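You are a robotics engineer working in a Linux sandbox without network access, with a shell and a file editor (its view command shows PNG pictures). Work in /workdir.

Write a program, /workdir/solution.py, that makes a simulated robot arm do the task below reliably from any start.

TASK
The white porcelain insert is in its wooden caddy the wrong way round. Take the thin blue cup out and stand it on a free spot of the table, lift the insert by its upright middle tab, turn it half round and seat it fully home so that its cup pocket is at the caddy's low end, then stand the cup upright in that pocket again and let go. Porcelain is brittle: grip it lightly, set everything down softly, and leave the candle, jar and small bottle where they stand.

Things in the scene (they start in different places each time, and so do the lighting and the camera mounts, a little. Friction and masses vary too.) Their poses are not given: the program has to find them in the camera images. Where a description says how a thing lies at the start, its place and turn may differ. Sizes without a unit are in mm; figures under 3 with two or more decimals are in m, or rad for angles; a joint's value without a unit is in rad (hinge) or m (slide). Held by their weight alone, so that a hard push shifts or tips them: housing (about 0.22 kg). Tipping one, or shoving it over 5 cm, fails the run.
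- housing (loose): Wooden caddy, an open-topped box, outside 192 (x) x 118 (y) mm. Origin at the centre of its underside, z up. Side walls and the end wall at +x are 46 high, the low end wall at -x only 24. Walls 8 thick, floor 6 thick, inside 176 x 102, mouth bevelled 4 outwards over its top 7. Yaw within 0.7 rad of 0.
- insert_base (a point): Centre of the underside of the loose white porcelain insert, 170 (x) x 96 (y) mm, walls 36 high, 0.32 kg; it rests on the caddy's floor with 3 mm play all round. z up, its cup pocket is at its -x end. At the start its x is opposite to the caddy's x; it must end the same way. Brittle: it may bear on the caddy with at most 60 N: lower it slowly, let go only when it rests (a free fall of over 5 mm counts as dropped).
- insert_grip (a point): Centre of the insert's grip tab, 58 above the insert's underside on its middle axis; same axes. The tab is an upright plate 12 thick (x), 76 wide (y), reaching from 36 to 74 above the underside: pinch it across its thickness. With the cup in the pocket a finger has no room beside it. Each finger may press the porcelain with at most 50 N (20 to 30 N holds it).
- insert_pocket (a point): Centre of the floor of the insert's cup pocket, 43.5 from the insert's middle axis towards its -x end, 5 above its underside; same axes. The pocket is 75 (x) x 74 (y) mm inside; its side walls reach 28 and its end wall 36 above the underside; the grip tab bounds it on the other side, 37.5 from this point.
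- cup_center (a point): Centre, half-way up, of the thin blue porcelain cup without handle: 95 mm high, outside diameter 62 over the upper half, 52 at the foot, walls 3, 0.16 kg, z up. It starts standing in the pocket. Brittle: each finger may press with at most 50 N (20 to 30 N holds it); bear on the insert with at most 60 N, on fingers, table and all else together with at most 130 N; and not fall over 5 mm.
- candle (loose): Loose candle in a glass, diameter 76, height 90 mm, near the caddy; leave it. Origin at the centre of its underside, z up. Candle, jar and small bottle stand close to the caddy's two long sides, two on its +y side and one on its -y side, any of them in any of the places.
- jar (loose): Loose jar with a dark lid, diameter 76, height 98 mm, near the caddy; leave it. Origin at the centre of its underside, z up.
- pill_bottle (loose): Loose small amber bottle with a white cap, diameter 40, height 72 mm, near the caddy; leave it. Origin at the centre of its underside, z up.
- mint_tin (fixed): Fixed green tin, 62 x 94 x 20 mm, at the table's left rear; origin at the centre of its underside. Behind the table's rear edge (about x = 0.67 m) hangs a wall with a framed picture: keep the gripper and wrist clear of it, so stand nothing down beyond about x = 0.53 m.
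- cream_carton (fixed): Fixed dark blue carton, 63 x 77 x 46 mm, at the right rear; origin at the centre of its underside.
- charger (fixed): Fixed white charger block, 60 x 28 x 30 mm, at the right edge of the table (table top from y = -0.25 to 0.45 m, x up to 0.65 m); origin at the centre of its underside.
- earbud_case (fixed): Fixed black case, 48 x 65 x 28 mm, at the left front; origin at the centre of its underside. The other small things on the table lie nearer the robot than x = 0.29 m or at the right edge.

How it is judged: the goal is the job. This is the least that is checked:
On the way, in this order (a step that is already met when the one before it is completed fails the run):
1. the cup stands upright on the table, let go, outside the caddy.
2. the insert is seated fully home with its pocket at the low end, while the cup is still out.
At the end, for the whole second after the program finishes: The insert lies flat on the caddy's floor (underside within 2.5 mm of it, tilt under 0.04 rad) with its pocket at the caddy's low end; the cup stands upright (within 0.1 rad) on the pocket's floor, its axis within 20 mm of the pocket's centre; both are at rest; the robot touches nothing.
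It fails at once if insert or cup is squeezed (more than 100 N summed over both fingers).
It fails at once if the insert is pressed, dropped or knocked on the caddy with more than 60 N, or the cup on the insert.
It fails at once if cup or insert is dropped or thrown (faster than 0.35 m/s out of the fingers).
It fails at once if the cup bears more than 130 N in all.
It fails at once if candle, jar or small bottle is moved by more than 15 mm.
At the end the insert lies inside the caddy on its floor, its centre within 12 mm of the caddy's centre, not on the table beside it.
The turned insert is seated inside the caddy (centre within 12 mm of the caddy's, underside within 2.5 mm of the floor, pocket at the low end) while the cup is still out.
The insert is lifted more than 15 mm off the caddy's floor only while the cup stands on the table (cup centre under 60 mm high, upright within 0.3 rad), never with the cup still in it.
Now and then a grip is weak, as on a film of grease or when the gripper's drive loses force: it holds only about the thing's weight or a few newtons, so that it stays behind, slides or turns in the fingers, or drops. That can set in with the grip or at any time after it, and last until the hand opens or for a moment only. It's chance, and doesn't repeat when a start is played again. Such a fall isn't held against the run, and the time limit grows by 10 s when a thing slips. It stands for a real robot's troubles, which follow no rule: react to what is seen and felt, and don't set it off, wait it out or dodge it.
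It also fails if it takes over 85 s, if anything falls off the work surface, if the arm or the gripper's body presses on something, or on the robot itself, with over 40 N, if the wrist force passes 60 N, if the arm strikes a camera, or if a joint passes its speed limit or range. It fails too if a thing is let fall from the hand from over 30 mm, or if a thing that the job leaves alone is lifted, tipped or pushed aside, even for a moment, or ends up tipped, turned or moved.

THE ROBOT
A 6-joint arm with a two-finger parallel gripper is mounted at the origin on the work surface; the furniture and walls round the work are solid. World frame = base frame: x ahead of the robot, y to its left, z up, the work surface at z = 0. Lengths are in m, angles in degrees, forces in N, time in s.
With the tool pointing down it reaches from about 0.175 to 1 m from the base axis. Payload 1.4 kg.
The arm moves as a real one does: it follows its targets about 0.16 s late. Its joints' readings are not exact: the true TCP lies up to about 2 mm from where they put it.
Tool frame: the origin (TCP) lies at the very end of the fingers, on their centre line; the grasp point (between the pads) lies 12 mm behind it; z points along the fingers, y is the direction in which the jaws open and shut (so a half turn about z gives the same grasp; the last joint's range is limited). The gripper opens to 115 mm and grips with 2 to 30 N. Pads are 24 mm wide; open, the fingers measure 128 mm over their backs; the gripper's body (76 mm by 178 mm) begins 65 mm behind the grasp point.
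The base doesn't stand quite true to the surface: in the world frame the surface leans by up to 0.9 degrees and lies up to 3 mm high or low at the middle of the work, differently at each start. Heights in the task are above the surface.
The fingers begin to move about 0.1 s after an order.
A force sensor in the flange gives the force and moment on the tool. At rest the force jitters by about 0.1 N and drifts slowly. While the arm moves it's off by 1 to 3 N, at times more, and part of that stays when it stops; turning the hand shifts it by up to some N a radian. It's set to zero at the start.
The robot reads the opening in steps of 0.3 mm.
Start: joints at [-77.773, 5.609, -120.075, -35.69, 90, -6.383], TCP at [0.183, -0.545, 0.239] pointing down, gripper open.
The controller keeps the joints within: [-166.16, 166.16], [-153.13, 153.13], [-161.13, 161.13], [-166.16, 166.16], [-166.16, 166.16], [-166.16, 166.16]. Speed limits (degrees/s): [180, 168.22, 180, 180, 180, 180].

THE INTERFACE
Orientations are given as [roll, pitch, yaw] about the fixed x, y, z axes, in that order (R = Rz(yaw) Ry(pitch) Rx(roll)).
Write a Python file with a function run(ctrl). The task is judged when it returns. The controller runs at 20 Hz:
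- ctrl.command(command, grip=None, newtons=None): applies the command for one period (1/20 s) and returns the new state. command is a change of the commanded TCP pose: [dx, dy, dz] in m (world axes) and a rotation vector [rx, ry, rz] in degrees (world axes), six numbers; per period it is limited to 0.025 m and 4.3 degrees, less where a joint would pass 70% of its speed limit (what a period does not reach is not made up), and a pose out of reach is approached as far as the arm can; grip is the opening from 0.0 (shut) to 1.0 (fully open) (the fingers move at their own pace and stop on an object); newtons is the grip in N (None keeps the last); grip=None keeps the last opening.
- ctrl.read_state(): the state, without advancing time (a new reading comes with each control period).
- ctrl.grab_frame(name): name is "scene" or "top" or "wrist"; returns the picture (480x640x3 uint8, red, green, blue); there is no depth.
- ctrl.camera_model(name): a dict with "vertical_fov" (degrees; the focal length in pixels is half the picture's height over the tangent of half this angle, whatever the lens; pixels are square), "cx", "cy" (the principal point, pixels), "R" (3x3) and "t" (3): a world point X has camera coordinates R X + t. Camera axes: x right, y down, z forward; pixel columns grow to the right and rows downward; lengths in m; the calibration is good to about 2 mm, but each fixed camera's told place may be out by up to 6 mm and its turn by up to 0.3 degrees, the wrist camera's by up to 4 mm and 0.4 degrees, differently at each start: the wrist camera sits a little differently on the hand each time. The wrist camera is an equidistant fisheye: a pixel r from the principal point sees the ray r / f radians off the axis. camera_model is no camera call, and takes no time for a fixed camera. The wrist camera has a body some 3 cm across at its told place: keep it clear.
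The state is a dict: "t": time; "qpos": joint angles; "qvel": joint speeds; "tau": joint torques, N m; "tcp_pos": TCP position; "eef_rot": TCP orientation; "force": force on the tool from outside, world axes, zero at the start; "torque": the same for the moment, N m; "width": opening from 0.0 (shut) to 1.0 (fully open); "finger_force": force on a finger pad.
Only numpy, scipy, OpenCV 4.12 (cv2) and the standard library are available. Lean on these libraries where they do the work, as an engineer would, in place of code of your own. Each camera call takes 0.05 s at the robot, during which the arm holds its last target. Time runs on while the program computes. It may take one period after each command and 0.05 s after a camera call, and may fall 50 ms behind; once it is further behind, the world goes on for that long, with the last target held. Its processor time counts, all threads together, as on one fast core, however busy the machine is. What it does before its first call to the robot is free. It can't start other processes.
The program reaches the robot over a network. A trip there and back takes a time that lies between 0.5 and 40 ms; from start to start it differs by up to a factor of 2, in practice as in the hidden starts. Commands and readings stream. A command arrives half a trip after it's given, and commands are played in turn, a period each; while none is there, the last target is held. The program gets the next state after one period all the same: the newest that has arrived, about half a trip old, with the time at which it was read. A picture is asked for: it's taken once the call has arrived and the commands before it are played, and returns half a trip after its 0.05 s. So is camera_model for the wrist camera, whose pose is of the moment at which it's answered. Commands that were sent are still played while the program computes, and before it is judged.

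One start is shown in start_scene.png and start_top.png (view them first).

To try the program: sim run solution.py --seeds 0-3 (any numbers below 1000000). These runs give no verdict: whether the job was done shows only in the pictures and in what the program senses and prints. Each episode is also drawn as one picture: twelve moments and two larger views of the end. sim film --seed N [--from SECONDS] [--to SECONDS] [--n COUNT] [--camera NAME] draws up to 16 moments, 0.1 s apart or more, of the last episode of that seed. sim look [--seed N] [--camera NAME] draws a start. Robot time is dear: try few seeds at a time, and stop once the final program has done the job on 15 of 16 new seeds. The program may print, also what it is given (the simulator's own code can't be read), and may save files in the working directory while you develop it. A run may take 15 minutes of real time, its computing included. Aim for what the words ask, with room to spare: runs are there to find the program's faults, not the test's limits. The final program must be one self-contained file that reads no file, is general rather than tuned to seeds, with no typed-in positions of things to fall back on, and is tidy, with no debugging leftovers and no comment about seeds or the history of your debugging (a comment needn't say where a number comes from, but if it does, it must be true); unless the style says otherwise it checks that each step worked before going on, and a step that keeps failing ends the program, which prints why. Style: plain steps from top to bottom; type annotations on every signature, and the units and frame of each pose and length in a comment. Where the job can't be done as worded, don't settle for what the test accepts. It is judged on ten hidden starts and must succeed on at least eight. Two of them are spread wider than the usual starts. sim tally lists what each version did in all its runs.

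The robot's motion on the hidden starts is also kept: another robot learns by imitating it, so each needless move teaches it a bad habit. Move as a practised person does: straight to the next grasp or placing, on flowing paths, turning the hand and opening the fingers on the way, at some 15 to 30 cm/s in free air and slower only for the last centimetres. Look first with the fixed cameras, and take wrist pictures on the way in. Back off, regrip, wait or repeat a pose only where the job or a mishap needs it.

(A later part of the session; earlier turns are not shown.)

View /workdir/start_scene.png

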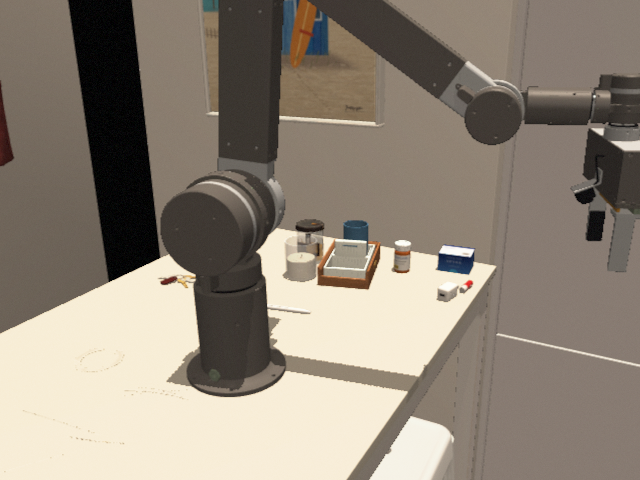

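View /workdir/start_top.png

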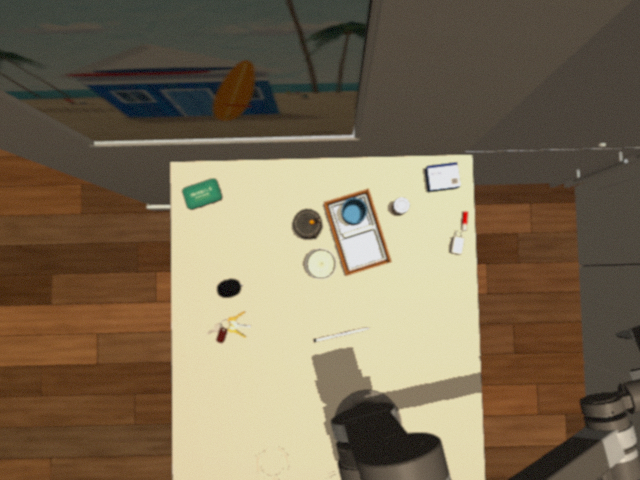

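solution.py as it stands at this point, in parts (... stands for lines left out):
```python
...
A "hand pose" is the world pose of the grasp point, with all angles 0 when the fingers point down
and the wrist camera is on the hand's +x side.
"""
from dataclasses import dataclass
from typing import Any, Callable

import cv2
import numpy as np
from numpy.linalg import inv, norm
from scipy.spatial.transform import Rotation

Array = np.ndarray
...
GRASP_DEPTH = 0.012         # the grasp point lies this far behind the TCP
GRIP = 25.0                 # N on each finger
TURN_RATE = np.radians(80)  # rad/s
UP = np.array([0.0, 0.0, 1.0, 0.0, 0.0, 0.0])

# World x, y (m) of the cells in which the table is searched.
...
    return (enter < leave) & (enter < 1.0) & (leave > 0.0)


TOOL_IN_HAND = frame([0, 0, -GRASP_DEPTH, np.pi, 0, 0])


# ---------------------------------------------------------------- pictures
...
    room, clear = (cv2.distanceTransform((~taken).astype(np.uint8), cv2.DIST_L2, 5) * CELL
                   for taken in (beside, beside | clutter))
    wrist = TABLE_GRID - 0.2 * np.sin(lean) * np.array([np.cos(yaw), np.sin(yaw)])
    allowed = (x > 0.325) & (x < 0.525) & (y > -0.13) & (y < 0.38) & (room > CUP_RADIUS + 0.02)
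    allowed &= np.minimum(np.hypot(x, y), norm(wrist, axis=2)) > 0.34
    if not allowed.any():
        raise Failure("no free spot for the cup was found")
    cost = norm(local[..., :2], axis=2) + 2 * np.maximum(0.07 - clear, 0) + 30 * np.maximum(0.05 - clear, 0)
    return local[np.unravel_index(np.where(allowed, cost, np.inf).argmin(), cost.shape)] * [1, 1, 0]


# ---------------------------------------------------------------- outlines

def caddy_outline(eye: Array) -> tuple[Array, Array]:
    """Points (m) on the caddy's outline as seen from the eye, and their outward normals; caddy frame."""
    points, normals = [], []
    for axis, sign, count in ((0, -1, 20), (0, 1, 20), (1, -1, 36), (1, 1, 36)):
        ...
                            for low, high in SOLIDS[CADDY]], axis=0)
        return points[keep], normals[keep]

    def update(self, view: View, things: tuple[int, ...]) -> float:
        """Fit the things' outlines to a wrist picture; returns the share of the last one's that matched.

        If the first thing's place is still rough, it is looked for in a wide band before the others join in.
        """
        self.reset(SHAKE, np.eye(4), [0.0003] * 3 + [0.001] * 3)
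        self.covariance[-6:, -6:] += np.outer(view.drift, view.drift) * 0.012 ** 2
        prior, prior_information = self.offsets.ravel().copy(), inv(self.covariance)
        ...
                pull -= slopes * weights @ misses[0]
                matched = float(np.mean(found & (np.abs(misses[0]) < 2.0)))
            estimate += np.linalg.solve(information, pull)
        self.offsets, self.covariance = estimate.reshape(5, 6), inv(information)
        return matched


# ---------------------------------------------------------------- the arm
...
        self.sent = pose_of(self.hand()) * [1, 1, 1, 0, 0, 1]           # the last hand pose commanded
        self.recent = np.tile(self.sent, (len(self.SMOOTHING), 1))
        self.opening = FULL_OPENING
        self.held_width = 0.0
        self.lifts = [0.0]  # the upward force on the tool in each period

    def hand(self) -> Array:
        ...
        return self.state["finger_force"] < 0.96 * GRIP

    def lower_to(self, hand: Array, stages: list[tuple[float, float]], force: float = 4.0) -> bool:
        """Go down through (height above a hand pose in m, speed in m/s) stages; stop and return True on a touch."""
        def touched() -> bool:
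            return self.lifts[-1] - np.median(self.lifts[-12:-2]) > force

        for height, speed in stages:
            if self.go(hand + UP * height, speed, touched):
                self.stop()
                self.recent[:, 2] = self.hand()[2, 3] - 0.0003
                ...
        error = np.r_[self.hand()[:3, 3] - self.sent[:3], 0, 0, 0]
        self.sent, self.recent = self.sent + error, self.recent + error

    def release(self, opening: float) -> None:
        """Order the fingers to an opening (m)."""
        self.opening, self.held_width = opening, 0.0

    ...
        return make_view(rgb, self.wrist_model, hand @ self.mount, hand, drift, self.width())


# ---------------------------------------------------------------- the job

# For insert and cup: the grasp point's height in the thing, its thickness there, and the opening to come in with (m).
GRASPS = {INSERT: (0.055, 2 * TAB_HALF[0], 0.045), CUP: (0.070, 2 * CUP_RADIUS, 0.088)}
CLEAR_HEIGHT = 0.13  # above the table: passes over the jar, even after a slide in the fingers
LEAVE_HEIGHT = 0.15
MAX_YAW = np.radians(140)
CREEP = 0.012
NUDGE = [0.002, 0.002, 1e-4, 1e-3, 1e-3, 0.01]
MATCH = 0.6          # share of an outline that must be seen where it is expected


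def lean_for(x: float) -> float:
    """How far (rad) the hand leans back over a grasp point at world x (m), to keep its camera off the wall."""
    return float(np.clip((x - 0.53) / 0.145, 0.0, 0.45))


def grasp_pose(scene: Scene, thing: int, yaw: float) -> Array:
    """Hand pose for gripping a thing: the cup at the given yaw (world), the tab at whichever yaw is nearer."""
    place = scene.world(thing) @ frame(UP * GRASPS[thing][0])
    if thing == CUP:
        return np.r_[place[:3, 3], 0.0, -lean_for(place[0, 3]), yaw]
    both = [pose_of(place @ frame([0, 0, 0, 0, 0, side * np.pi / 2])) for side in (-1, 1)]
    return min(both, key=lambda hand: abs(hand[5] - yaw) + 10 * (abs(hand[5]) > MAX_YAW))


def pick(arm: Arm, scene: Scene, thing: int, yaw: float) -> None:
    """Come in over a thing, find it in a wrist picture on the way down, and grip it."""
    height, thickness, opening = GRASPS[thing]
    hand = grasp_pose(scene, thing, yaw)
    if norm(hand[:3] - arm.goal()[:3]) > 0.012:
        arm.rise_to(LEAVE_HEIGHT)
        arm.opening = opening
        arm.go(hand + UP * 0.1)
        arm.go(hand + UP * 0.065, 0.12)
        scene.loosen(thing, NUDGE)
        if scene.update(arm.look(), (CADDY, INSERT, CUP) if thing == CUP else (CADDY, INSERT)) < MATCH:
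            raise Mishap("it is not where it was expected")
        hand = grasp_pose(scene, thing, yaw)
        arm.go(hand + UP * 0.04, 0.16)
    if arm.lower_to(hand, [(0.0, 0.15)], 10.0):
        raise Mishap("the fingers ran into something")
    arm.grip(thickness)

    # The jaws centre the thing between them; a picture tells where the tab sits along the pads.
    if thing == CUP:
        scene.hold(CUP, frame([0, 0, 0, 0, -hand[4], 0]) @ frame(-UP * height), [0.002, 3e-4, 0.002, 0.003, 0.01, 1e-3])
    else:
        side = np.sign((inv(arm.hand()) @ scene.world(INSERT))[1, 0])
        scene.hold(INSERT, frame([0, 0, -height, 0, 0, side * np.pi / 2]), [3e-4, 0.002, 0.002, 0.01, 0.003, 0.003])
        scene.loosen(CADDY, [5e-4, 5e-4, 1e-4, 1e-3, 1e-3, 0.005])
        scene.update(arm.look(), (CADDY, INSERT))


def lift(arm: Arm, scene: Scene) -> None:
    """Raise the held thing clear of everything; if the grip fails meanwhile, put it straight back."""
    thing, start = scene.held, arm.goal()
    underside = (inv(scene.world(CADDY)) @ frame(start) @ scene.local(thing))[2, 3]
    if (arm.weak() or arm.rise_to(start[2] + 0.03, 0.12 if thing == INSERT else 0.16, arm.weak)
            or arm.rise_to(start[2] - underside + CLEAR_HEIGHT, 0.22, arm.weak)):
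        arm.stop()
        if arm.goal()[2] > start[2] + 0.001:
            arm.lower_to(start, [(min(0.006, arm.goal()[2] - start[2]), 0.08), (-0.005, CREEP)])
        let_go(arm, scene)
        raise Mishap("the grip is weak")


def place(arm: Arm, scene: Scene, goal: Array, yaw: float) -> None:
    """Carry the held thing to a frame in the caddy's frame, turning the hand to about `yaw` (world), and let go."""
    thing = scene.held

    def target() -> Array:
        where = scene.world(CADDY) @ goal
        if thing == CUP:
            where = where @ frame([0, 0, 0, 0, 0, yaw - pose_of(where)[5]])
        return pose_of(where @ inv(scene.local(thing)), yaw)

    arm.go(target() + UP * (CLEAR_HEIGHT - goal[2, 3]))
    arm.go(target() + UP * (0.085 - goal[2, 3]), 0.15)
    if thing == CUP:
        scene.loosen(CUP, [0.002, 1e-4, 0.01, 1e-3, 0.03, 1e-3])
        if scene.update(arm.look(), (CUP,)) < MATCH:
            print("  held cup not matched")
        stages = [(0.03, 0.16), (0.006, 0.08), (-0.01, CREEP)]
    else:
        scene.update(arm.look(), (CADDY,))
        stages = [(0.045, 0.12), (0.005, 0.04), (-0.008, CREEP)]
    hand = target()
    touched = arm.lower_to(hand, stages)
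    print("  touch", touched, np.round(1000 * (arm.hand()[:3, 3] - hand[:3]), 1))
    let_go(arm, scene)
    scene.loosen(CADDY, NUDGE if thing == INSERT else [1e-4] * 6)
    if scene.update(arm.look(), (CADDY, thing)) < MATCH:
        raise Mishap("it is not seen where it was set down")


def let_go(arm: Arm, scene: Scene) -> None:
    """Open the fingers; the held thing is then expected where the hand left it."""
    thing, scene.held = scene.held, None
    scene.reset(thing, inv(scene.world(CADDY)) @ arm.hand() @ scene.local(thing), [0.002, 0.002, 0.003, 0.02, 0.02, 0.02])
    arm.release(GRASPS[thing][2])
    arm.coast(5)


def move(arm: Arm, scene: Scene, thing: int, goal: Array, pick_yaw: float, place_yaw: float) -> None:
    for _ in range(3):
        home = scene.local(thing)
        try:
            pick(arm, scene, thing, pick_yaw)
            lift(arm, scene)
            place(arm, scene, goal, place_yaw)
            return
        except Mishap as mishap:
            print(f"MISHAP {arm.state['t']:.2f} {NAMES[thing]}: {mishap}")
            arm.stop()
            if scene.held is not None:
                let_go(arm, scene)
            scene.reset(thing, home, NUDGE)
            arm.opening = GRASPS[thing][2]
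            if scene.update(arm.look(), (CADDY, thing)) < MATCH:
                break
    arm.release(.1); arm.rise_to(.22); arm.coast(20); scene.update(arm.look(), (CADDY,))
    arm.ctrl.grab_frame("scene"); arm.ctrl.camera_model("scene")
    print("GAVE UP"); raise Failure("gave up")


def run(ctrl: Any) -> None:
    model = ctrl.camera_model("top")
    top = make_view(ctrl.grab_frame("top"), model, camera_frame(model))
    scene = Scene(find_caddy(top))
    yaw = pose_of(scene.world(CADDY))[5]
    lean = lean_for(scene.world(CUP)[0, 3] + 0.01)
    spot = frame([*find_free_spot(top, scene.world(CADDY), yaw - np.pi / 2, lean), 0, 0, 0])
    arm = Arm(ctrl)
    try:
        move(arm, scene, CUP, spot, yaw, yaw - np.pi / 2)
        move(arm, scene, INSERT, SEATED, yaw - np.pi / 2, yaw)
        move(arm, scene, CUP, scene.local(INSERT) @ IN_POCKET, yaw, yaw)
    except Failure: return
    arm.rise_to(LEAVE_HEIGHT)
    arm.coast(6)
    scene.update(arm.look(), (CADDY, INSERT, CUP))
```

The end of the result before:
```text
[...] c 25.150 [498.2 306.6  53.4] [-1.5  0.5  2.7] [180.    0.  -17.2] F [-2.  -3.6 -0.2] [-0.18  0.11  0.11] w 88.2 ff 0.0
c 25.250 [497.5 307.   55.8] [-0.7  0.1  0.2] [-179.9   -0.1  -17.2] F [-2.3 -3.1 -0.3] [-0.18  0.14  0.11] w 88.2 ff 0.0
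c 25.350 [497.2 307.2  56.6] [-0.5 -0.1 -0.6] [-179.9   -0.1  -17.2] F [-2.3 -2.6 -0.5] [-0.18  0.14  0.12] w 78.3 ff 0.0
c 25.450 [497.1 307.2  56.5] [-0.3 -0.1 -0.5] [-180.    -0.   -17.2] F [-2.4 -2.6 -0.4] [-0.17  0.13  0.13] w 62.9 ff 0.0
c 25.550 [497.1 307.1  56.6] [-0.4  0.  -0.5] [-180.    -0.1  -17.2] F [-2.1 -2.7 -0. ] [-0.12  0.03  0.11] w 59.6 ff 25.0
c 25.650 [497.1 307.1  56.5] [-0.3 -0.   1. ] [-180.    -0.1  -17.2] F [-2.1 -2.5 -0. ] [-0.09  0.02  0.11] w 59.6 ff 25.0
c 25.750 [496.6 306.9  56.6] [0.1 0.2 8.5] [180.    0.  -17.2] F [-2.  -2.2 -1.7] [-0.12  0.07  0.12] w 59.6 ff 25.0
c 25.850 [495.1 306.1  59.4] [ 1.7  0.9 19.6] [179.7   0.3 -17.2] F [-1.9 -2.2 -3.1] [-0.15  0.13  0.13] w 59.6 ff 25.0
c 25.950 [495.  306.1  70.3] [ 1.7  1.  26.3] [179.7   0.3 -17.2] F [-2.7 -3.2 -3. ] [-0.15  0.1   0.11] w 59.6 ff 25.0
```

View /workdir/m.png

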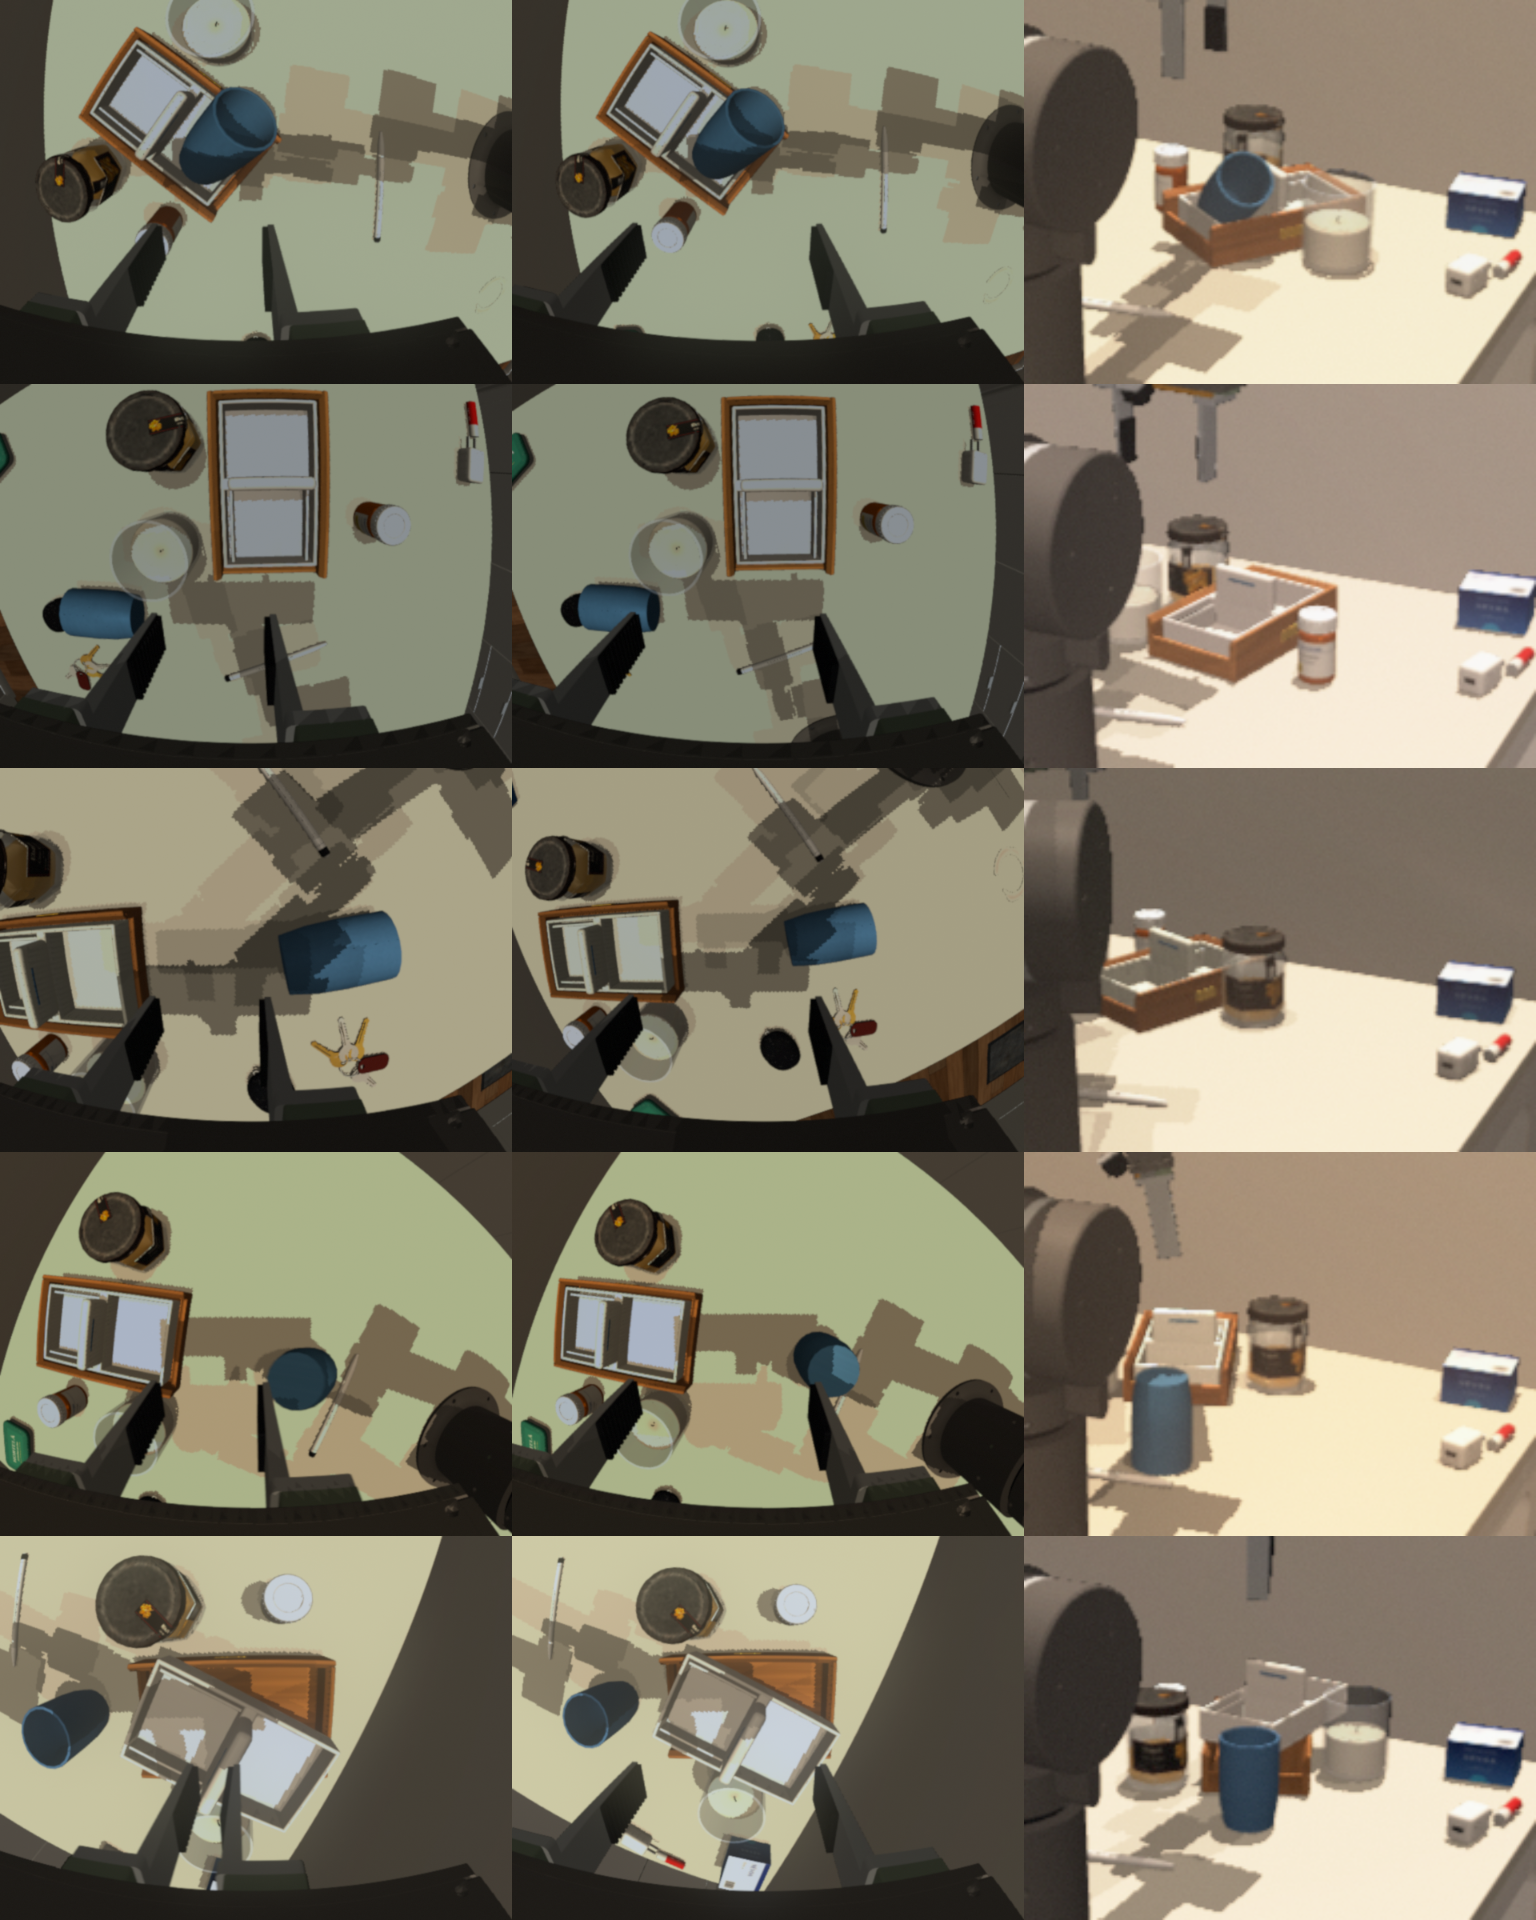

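```bash
cd /workdir; python3 - <<'E'
s=open('solution.py').read()
def rep(a,b):
    global s
    assert s.count(a)==1,(s.count(a),a); s=s.replace(a,b)
rep("from scipy.spatial","from scipy.optimize import differential_evolution\nfrom scipy.spatial")
rep('''TOOL_IN_HAND = frame([0, 0, -GRASP_DEPTH, np.pi, 0, 0])
''','''def last_joint_ok(place: Array, yaw: float) -> Array:
    """Whether the last joint, with some range to spare, can give the hand a yaw (rad) over world x, y (m)."""
    first_joint = np.arctan2(place[..., 1], place[..., 0]) - 0.14  # the arm's plane is offset to the left
    return np.abs(first_joint - yaw) < np.radians(158)


TOOL_IN_HAND = frame([0, 0, -GRASP_DEPTH, np.pi, 0, 0])
''')
rep("    allowed &= np.minimum(np.hypot(x, y), norm(wrist, axis=2)) > 0.34\n","    allowed &= (np.minimum(np.hypot(x, y), norm(wrist, axis=2)) > ELBOW_REACH) & last_joint_ok(TABLE_GRID, yaw)\n")
rep("UP = np.array","ELBOW_REACH = 0.34          # nearer to the base axis than this, a low upright hand meets the elbow's limit\nWALL_LIMIT = 0.53           # world x beyond which an upright hand's camera comes close to the wall\nUP = np.array")
rep("(x < 0.525)","(x < WALL_LIMIT - 0.005)")
rep('''

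# ---------------------------------------------------------------- outlines
''','''

def find_fallen_cup(view: View, near: Array) -> Array:
    """Rough world frame of the cup if it stands near a world point (m): its rim is the largest blue disc."""
    rgb, warmth = plan_view(view, view.rgb, CUP_HEIGHT), plan_view(view, view.warmth, CUP_HEIGHT)
    blue = (warmth < -0.3) & (rgb[..., 2] > 0.9 * rgb[..., 1]) & (norm(TABLE_GRID - near[:2], axis=2) < 0.2)
    depth = cv2.distanceTransform(blue.astype(np.uint8), cv2.DIST_L2, 5)
    return frame([*TABLE_GRID[np.unravel_index(depth.argmax(), depth.shape)], 0.005, 0, 0, 0])


def find_fallen_insert(view: View, near: Array) -> Array:
    """World frame of the insert after a fall from a world frame: where its edges meet the most contrast."""
    points, normals = [], []
    for half, height in ((INSERT_HALF, INSERT_HEIGHT), (INSERT_HALF - 0.003, INSERT_HEIGHT), (TAB_HALF, TAB_TOP - 0.002)):
        for axis, sign in ((0, -1), (0, 1), (1, -1), (1, 1)):
            along = np.arange(0.004 - half[1 - axis], half[1 - axis], 0.008)
            points.append(np.outer(along, np.eye(3)[1 - axis]) + sign * half[axis] * np.eye(3)[axis] + [0, 0, height])
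            normals.append(np.tile(sign * np.eye(3)[axis], (len(along), 1)))
    points, normals = np.vstack(points), np.vstack(normals)
    pairs = np.vstack([points + 0.001 * normals, points - 0.001 * normals])
    picture = cv2.log(cv2.GaussianBlur(view.rgb, (0, 0), 1.0) + 8)

    def cost(poses: Array) -> Array:
        colours = sample(picture, view.pixels(transform(inv(view.camera) @ frame(poses.T), pairs)))
        return -np.minimum(norm(np.subtract(*np.split(colours, 2, axis=1)), axis=2), 0.25).mean(1)

    x, y, _, _, _, yaw = pose_of(near)
    bounds = [(x - 0.03, x + 0.03), (y - 0.03, y + 0.03), (0.0, 0.075), (-0.45, 0.45), (-0.35, 0.35), (yaw - 0.6, yaw + 0.6)]
    fits = [differential_evolution(cost, bounds, popsize=25, maxiter=90, tol=0.005, polish=False, rng=start,
                                   vectorized=True, updating="deferred") for start in range(3)]
    return frame(min(fits, key=lambda fit: fit.fun).x)


# ---------------------------------------------------------------- outlines
''')
a=s.index("    def update(self"); b=s.index("        self.reset(SHAKE")
s=s[:a]+'''    def update(self, view: View, things: tuple[int, ...]) -> bool:
        """Fit the things' outlines to a wrist picture; False, and no change, unless the last one matches.

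        If the first thing's place is still rough, it is looked for in a wide band before the others join in.
        """
'''+s[b:]
rep('''        self.offsets, self.covariance = estimate.reshape(5, 6), inv(information)
        return matched
''','''        if matched < 0.55:
            return False
        self.offsets, self.covariance = estimate.reshape(5, 6), inv(information)
        return True
''')
rep('''        """Go down through (height above a hand pose in m, speed in m/s) stages; stop and return True on a touch."""
''','''        """Go down through stages of (height above a hand pose, m; speed, m/s); stop and return True on a touch.

        A touch is a rise of the upward force by `force` (N) over that of the last half second.
        """
''')
rep("            if self.go(hand + UP * height, speed, touched):","            if hand[2] + height < self.goal()[2] and self.go(hand + UP * height, speed, touched):")
rep("        self.held_width = 0.0\n        self.lifts = [0.0]  # the upward force on the tool in each period","        self.held_width = 0.0  # the opening (m) on the held thing; 0 with an empty hand\n        self.lifts = [0.0] * 3  # the upward force (N) on the tool in each period")
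a=s.index("# ---------------------------------------------------------------- the job")
s=s[:a]+'''# ---------------------------------------------------------------- the job

# For insert and cup: the grasp point's height in the thing, its thickness there, and the opening to come in with (m).
GRASPS = {INSERT: (0.055, 2 * TAB_HALF[0], 0.045), CUP: (0.070, 2 * CUP_RADIUS, 0.088)}
CARRY_HEIGHT = 0.13  # of a carried thing's underside over the table: clears the jar even after a slide in the fingers
LEAVE_HEIGHT = 0.15  # of the empty hand's grasp point, world
CREEP = 0.012        # m/s just before a touch
ATTEMPTS = 4
# Standard deviations [m, rad] of how far a thing may have moved, in its own frame.
NUDGED = [0.002, 0.002, 1e-4, 1e-3, 1e-3, 0.01]
RELEASED = [0.002, 0.002, 0.003, 0.02, 0.02, 0.02]
FALLEN = {INSERT: [0.002, 0.002, 0.003, 0.03, 0.03, 0.02], CUP: [0.008, 0.008, 0.006, 0.05, 0.05, 1e-3]}
SLID = {INSERT: [1e-4, 0.003, 0.01, 0.03, 1e-3, 1e-3], CUP: [0.002, 1e-4, 0.01, 1e-3, 0.03, 1e-3]}


def lean_for(x: float) -> float:
    """How far (rad) the hand leans back over a grasp point at world x (m), to keep its camera off the wall."""
    return float(np.clip((x - WALL_LIMIT) / 0.145, 0.0, 0.45))


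def is_at(actual: Array, goal: Array, reach: float, tilt: float) -> bool:
    """Whether a frame is level with a goal frame in the same parent, within `reach` (m) sideways and `tilt` (rad)."""
    error = inv(goal) @ actual
    return bool(norm(error[:2, 3]) < reach and abs(error[2, 3]) < 0.004 and tilt_of(error) < tilt)


def grasp_pose(scene: Scene, thing: int, yaw: float) -> Array:
    """Hand pose for gripping a thing: the cup at the given yaw (world), the tab at whichever yaw is nearer."""
    place = scene.world(thing) @ frame(UP * GRASPS[thing][0])
    if thing == CUP:
        return np.r_[place[:3, 3], 0.0, -lean_for(place[0, 3]), yaw]
    both = [pose_of(place @ frame([0, 0, 0, 0, 0, side * np.pi / 2])) for side in (-1, 1)]
    return min(both, key=lambda hand: (not last_joint_ok(hand, hand[5]), abs(hand[5] - yaw)))


def pick(arm: Arm, scene: Scene, thing: int, yaw: float) -> None:
    """Come in over a thing, find it in a wrist picture on the way down, and grip it at about `yaw` (world)."""
    height, thickness, opening = GRASPS[thing]
    hand = grasp_pose(scene, thing, yaw)
    if norm(hand[:3] - arm.goal()[:3]) > 0.012:  # a regrip starts where the hand is
        arm.rise_to(LEAVE_HEIGHT)
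        arm.set_opening(opening)
        arm.go(hand + UP * 0.1)
        arm.go(hand + UP * 0.065, 0.12)
        scene.loosen(thing, NUDGED)
        if not scene.update(arm.look(), (CADDY, INSERT, CUP) if thing == CUP else (CADDY, INSERT)):
            raise Mishap("it is not where it was expected")
        hand = grasp_pose(scene, thing, yaw)
        arm.go(hand + UP * 0.04, 0.16)
        if arm.lower_to(hand, [(0.0, 0.15)], force=10.0):
            raise Mishap("the fingers ran into something")
    else:
        arm.go(hand)
    arm.grip(thickness)

    # The jaws centre the thing between them; a picture tells where the tab sits along the pads.
    if thing == CUP:
        in_hand = frame([0, 0, 0, 0, -hand[4], 0]) @ frame(-UP * height)
        scene.hold(CUP, in_hand, [0.002, 3e-4, 0.002, 0.003, 0.01, 1e-3])
    else:
        side = np.sign((inv(arm.hand()) @ scene.world(INSERT))[1, 0])
        scene.hold(INSERT, frame([0, 0, -height, 0, 0, side * np.pi / 2]), [3e-4, 0.002, 0.002, 0.01, 0.003, 0.003])
        scene.loosen(CADDY, [5e-4, 5e-4, 1e-4, 1e-3, 1e-3, 0.005])
        scene.update(arm.look(), (CADDY, INSERT))


def held_frame(arm: Arm, scene: Scene) -> Array:
    """The held thing's frame in the caddy's."""
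    return inv(scene.world(CADDY)) @ arm.hand() @ scene.local(scene.held)


def lift(arm: Arm, scene: Scene) -> None:
    """Raise the held thing clear of everything; if the grip weakens meanwhile, put it straight back."""
    start = arm.goal()
    top = start[2] - held_frame(arm, scene)[2, 3] + CARRY_HEIGHT
    if arm.weak() or arm.rise_to(start[2] + 0.03, 0.13, arm.weak) or arm.rise_to(top, 0.22, arm.weak):
        arm.stop()
        arm.lower_to(start, [(0.03, 0.12), (0.003, 0.04), (0.0, CREEP)])
        arm.coast(2)
        raise Mishap("the grip is weak")


def holding_pose(scene: Scene, goal: Array, yaw: float) -> Array:
    """Hand pose, at about `yaw` (world), that puts the held thing at a goal frame in the caddy's frame."""
    where = scene.world(CADDY) @ goal
    if scene.held == CUP:
        where = where @ frame([0, 0, 0, 0, 0, yaw - pose_of(where)[5]])
    return pose_of(where @ inv(scene.local(scene.held)), yaw)


def carry(arm: Arm, scene: Scene, goal: Array, yaw: float) -> None:
    """Take the held thing over a goal frame (caddy frame), turning the hand to about `yaw` (world), and start down."""
    over = holding_pose(scene, goal, yaw) + UP * (CARRY_HEIGHT - goal[2, 3])
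    halfway = (arm.goal() + over) / 2
    if scene.held == INSERT and halfway[0] > WALL_LIMIT:  # the camera swings past the wall in the turn
        arm.go(np.r_[WALL_LIMIT, halfway[1:]])
    arm.go(over)
    arm.go(over - UP * 0.045, 0.15)


def touch_down(arm: Arm, hand: Array, slow_from: float) -> bool:
    """Lower the held thing to a hand pose, slowly from `slow_from` (m) above it; False if it rests higher up."""
    stages = [(slow_from + 0.015, 0.15), (slow_from, 0.08), (0.005, 0.04), (-0.01, CREEP)]
    touched = arm.lower_to(hand, stages)
    while touched and (height := arm.hand()[2, 3] - hand[2]) > 0.003:
        # The force sensor errs in motion, so an early touch counts only if it is felt twice.
        arm.go(hand + UP * (height + 0.003), 0.03)
        arm.coast(8)
        if arm.lower_to(hand, [(height - 0.007, CREEP)]):
            return False
        touched = arm.lower_to(hand, stages)
    return True


def set_down(arm: Arm, scene: Scene, goal: Array, yaw: float) -> None:
    """Line the held thing up with a goal frame (caddy frame) by a wrist picture and lower it until it rests there."""
    thing = scene.held
    if thing == CUP:
        scene.loosen(CUP, SLID[CUP])
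        slow_from = 0.006 if scene.update(arm.look(), (CUP,)) else 0.035
    else:
        scene.update(arm.look(), (CADDY,))
        slow_from = CADDY_HEIGHT
    for _ in range(ATTEMPTS):
        if touch_down(arm, holding_pose(scene, goal, yaw), slow_from):
            return
        # It has either slid in the fingers and is home already, or it is caught on an edge.
        arm.coast(3)
        view = arm.look()
        scene.loosen(CADDY, NUDGED)
        scene.update(view, (CADDY,))
        scene.loosen(thing, SLID[thing])
        scene.update(view, (thing,))
        if is_at(held_frame(arm, scene), goal, 0.008, 0.1):
            return
        print(f"The {NAMES[thing]} is caught above its place; lining it up again.")
        arm.rise_to(arm.goal()[2] + 0.01, 0.06)
        arm.go(np.where(UP, arm.goal(), holding_pose(scene, goal, yaw)), 0.04)
        slow_from = CARRY_HEIGHT
    raise Failure(f"the {NAMES[thing]} will not go down into its place")


def let_go(arm: Arm, scene: Scene, thing: int) -> None:
    """Open the fingers; a held thing is then expected where the hand left it."""
    if scene.held is not None:
        scene.reset(thing, held_frame(arm, scene), RELEASED)
        scene.held = None
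    arm.set_opening(GRASPS[thing][2])
    arm.coast(5)


def find_again(arm: Arm, scene: Scene, thing: int, home: Array) -> None:
    """After a mishap, look for a thing at `home` (caddy frame), and failing that from higher up where it was lost."""
    lost = scene.world(thing)
    scene.reset(thing, home, RELEASED)
    if scene.update(arm.look(), (CADDY, thing)):
        return
    arm.rise_to(0.22)
    arm.set_opening(FULL_OPENING)
    arm.go(np.r_[min(lost[0, 3], WALL_LIMIT), lost[1, 3], arm.goal()[2], 0, 0, arm.goal()[5]])
    arm.coast(12)
    view = arm.look()
    scene.loosen(CADDY, [0.006, 0.006, 1e-4, 1e-3, 1e-3, 0.05])
    scene.update(view, (CADDY,))
    true_view = replace(view, camera=view.camera @ scene.local(MOUNT))
    found = find_fallen_cup(true_view, lost[:3, 3]) if thing == CUP else find_fallen_insert(true_view, lost)
    scene.reset(thing, inv(scene.world(CADDY)) @ found, FALLEN[thing])
    if not scene.update(view, (thing,)) or tilt_of(scene.local(thing)) > 0.45:
        raise Failure(f"the {NAMES[thing]} has fallen over or is out of sight")
    if norm(scene.world(thing)[:2, 3]) < ELBOW_REACH - 0.02:
        raise Failure(f"the {NAMES[thing]} has fallen too near the robot's base to be reached")


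def move(arm: Arm, scene: Scene, thing: int, goal: Array, yaws: tuple[float, float],
         done: Callable[[Array], bool]) -> None:
    """Bring a thing to a goal frame (caddy frame), with the hand at about `yaws` (world) for picking and placing.

    `done` judges the frame (caddy frame) in which the thing is seen afterwards.
    """
    for _ in range(ATTEMPTS):
        home = scene.local(thing)
        try:
            pick(arm, scene, thing, yaws[0])
            lift(arm, scene)
            carry(arm, scene, goal, yaws[1])
            set_down(arm, scene, goal, yaws[1])
            let_go(arm, scene, thing)
            if thing == INSERT:
                scene.loosen(CADDY, NUDGED)
            if not scene.update(arm.look(), (CADDY, thing)):
                raise Mishap("it is not seen where it was set down")
        except Mishap as mishap:
            print(f"Trouble with the {NAMES[thing]} at {arm.state['t']:.1f} s: {mishap}.")
            arm.stop()
            let_go(arm, scene, thing)
            find_again(arm, scene, thing, home)
        if done(scene.local(thing)):
            return
    raise Failure(f"the {NAMES[thing]} is not in its place after {ATTEMPTS} attempts")


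def do_job(ctrl: Any) -> None:
    # Find the caddy and a free spot in the top picture. The jaws take the cup across the caddy, the tab along it.
    model = ctrl.camera_model("top")
    top = make_view(ctrl.grab_frame("top"), model, camera_frame(model))
    scene = Scene(find_caddy(top))
    cup_yaw = pose_of(scene.world(CADDY))[5]  # world, rad
    tab_yaw = cup_yaw - np.pi / 2
    lean = lean_for(scene.world(CUP)[0, 3] + 0.01)
    spot = frame([*find_free_spot(top, scene.world(CADDY), tab_yaw, lean), 0, 0, 0])  # caddy frame
    arm = Arm(ctrl)

    # Stand the cup on the table.
    move(arm, scene, CUP, spot, (cup_yaw, tab_yaw),
         lambda cup: is_at(cup, spot, 0.08, 0.1) and np.any(np.abs(cup[:2, 3]) > CADDY_HALF + CUP_RADIUS))

    # Turn the insert half round and seat it.
    move(arm, scene, INSERT, SEATED, (tab_yaw, cup_yaw),
         lambda insert: is_at(insert, SEATED, 0.008, 0.04) and insert[0, 0] > 0.99)

    # Stand the cup in the pocket.
    pocket = scene.local(INSERT) @ IN_POCKET  # caddy frame
    move(arm, scene, CUP, pocket, (cup_yaw, cup_yaw), lambda cup: is_at(cup, pocket, 0.015, 0.1))

    # Draw the fingers clear of it.
    arm.rise_to(LEAVE_HEIGHT)
    arm.coast(8)


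def run(ctrl: Any) -> None:
    try:
        do_job(ctrl)
        print("Done: the insert is turned round and the cup stands in its pocket.")
    except Failure as failure:
        print(f"Stopped: {failure}.")
'''
rep("import dataclass","import dataclass, replace")
rep("def release(self","def set_opening(self")
rep('"""Order the fingers to an opening (m)."""','"""Order the fingers to an opening (m), holding nothing."""')
open('solution.py','w').write(s)
E
cat > t4.py <<'E'
import pickle,copy,time,glob
from solution import *
def load(f,i,key=4):
    ev,U=pickle.load(open(f,'rb')); u=U[i]; vd=u[0]; m=[e[2] for e in ev if e[0]=='model' and e[1]=='wrist'][0]
    im=[e[2] for e in ev[:u[6]] if e[0]=='frame' and e[1]=='wrist'][-1]
    v=make_view(im,m,vd['camera'],vd['hand'],vd['drift'],vd['opening']); sc=Scene(np.eye(4)); sc.__dict__=copy.deepcopy(u[key]); return v,sc,im
P=lambda T:np.round(pose_of(T)*np.r_[[1000]*3,[57.3]*3],1).tolist()
if __name__=='__main__':
  out=[]
  cases=[('data/drop/r98761.pkl',-1),('data/drop/r98761.pkl',-2),('data/drop/r65953.pkl',-1),('data/drop/r89191.pkl',-1)]+[(f'data/ok/r{k}.pkl',3) for k in (93247,93171,65953,69449,89191)]
  for f,i in cases:
    v,sc,im=load(f,i); near=sc.world(INSERT)@frame([.01,-.01,0,0,0,.2])
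    if '98761' in f: near=v.hand@frame([0,0,0,0,0,-np.pi/2])
    t=time.time(); T=find_fallen_insert(replace(v,camera=v.camera@sc.local(MOUNT)),near); t=time.time()-t
    L=inv(sc.world(CADDY))@T; sc.reset(INSERT,L,FALLEN[INSERT]); ok=sc.update(v,(INSERT,)); print(f,round(t,2),P(L),ok,P(sc.local(INSERT)))
    b=im[...,::-1].copy(); C=inv(v.camera@sc.local(MOUNT))
    for TT,col in((T,(0,0,255)),(sc.world(INSERT),(0,255,0))):
      for q in v.pixels(transform(C@TT,insert_outline(np.array([0,0,1.]))[0])): cv2.circle(b,tuple(np.round(q).astype(int)),1,col,-1)
    out.append(b)
  cv2.imwrite('m.png',np.vstack([np.hstack(out[i:i+3]) for i in (0,3,6)]))
  for f,i in [(f,-1) for f in glob.glob('data/drop/*')]+[('data/ok/r101044.pkl',-1),('data/ok/r98392.pkl',-1),('data/ok/r65953.pkl',7)]:
    v,sc,im=load(f,i); old=P(sc.local(CUP)); T=find_fallen_cup(replace(v,camera=v.camera@sc.local(MOUNT)),v.hand[:3,3])
    L=inv(sc.world(CADDY))@T; sc.reset(CUP,L,FALLEN[CUP]); ok=sc.update(v,(CUP,)); print(f,old[:3],P(L)[:3],ok,P(sc.local(CUP)))
E
python3 t4.py
```

View /workdir/m.png

```text
data/drop/r98761.pkl 1.02 [-1.3, -20.7, 34.1, -0.2, 0.7, -28.7] True [-4.7, -20.0, 36.7, 0.1, 0.2, -28.1]
data/drop/r98761.pkl 1.03 [-1.3, -17.8, 40.4, 2.2, 0.5, -28.2] True [-1.6, -17.7, 43.5, 2.5, -0.0, -28.4]
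data/drop/r65953.pkl 1.02 [7.0, 0.0, 23.8, -2.5, -3.6, 0.2] True [2.2, -0.2, 8.4, -1.2, -1.3, 0.1]
data/drop/r89191.pkl 0.98 [-23.9, -7.6, 38.1, 2.0, 3.0, 179.3] True [-24.2, -8.9, 36.4, 1.5, 2.9, 179.2]
data/ok/r93247.pkl 1.08 [-1.4, -2.8, 8.7, -1.1, -0.9, 179.8] True [-0.5, -0.8, 7.0, -0.2, -0.9, 180.0]
data/ok/r93171.pkl 1.13 [-0.4, -3.5, 9.6, -0.6, 0.2, 179.4] True [-1.0, -1.6, 6.7, -0.2, -0.2, 179.5]
data/ok/r65953.pkl 1.04 [1.7, -1.8, 8.4, -0.3, 1.2, 179.3] True [1.1, 0.0, 6.4, 0.2, 0.2, 179.8]
data/ok/r69449.pkl 0.85 [-3.9, -4.5, 16.0, -0.7, -0.6, -179.6] True [-5.2, -3.9, 15.4, -0.8, -0.4, -179.5]
data/ok/r89191.pkl 1.12 [-7.3, -4.6, 19.6, -0.7, -3.5, -178.8] True [-6.2, -5.9, 19.3, -1.5, -2.8, -178.8]
data/drop/r89191.pkl [43.5, -0.0, 11.0] [-242.1, -13.4, 5.1] True [-248.0, -6.4, 2.9, -3.3, 1.0, -22.5]
data/drop/r93247.pkl [43.5, -0.0, 11.0] [-53.4, -47.6, 6.7] False [-53.4, -47.6, 6.7, -0.1, -0.1, 33.8]
data/drop/r98761.pkl [-172.2, 2.4, -0.1] [-173.1, 9.5, 5.3] True [-174.2, 2.6, -1.8, -0.4, 1.4, -22.0]
data/drop/r69449.pkl [41.1, 0.3, 11.0] [-283.0, -32.3, 5.0] False [-283.0, -32.3, 5.0, -0.5, 0.2, 22.1]
data/drop/r65953.pkl [-152.7, 133.2, 0.1] [-113.5, 194.8, 1.9] True [-143.5, 180.1, 13.8, -2.8, 18.0, 10.3]
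data/drop/r93171.pkl [-42.1, 0.6, 10.4] [-44.4, 2.0, 8.4] True [-42.1, 1.0, 9.9, 0.1, 0.3, 17.8]
data/ok/r101044.pkl [-177.1, 4.0, 0.5] [-167.2, -3.1, 6.8] True [-179.8, 4.5, -4.0, 0.7, 0.5, 33.1]
data/ok/r98392.pkl [45.3, -1.9, 11.0] [40.2, -4.2, 4.2] True [44.2, -3.5, 6.9, -0.1, -0.2, 39.0]
data/ok/r65953.pkl [-153.3, 132.9, -0.7] [-153.7, 132.9, 1.4] True [-154.0, 133.1, -3.1, 0.1, -0.0, 10.3]
```

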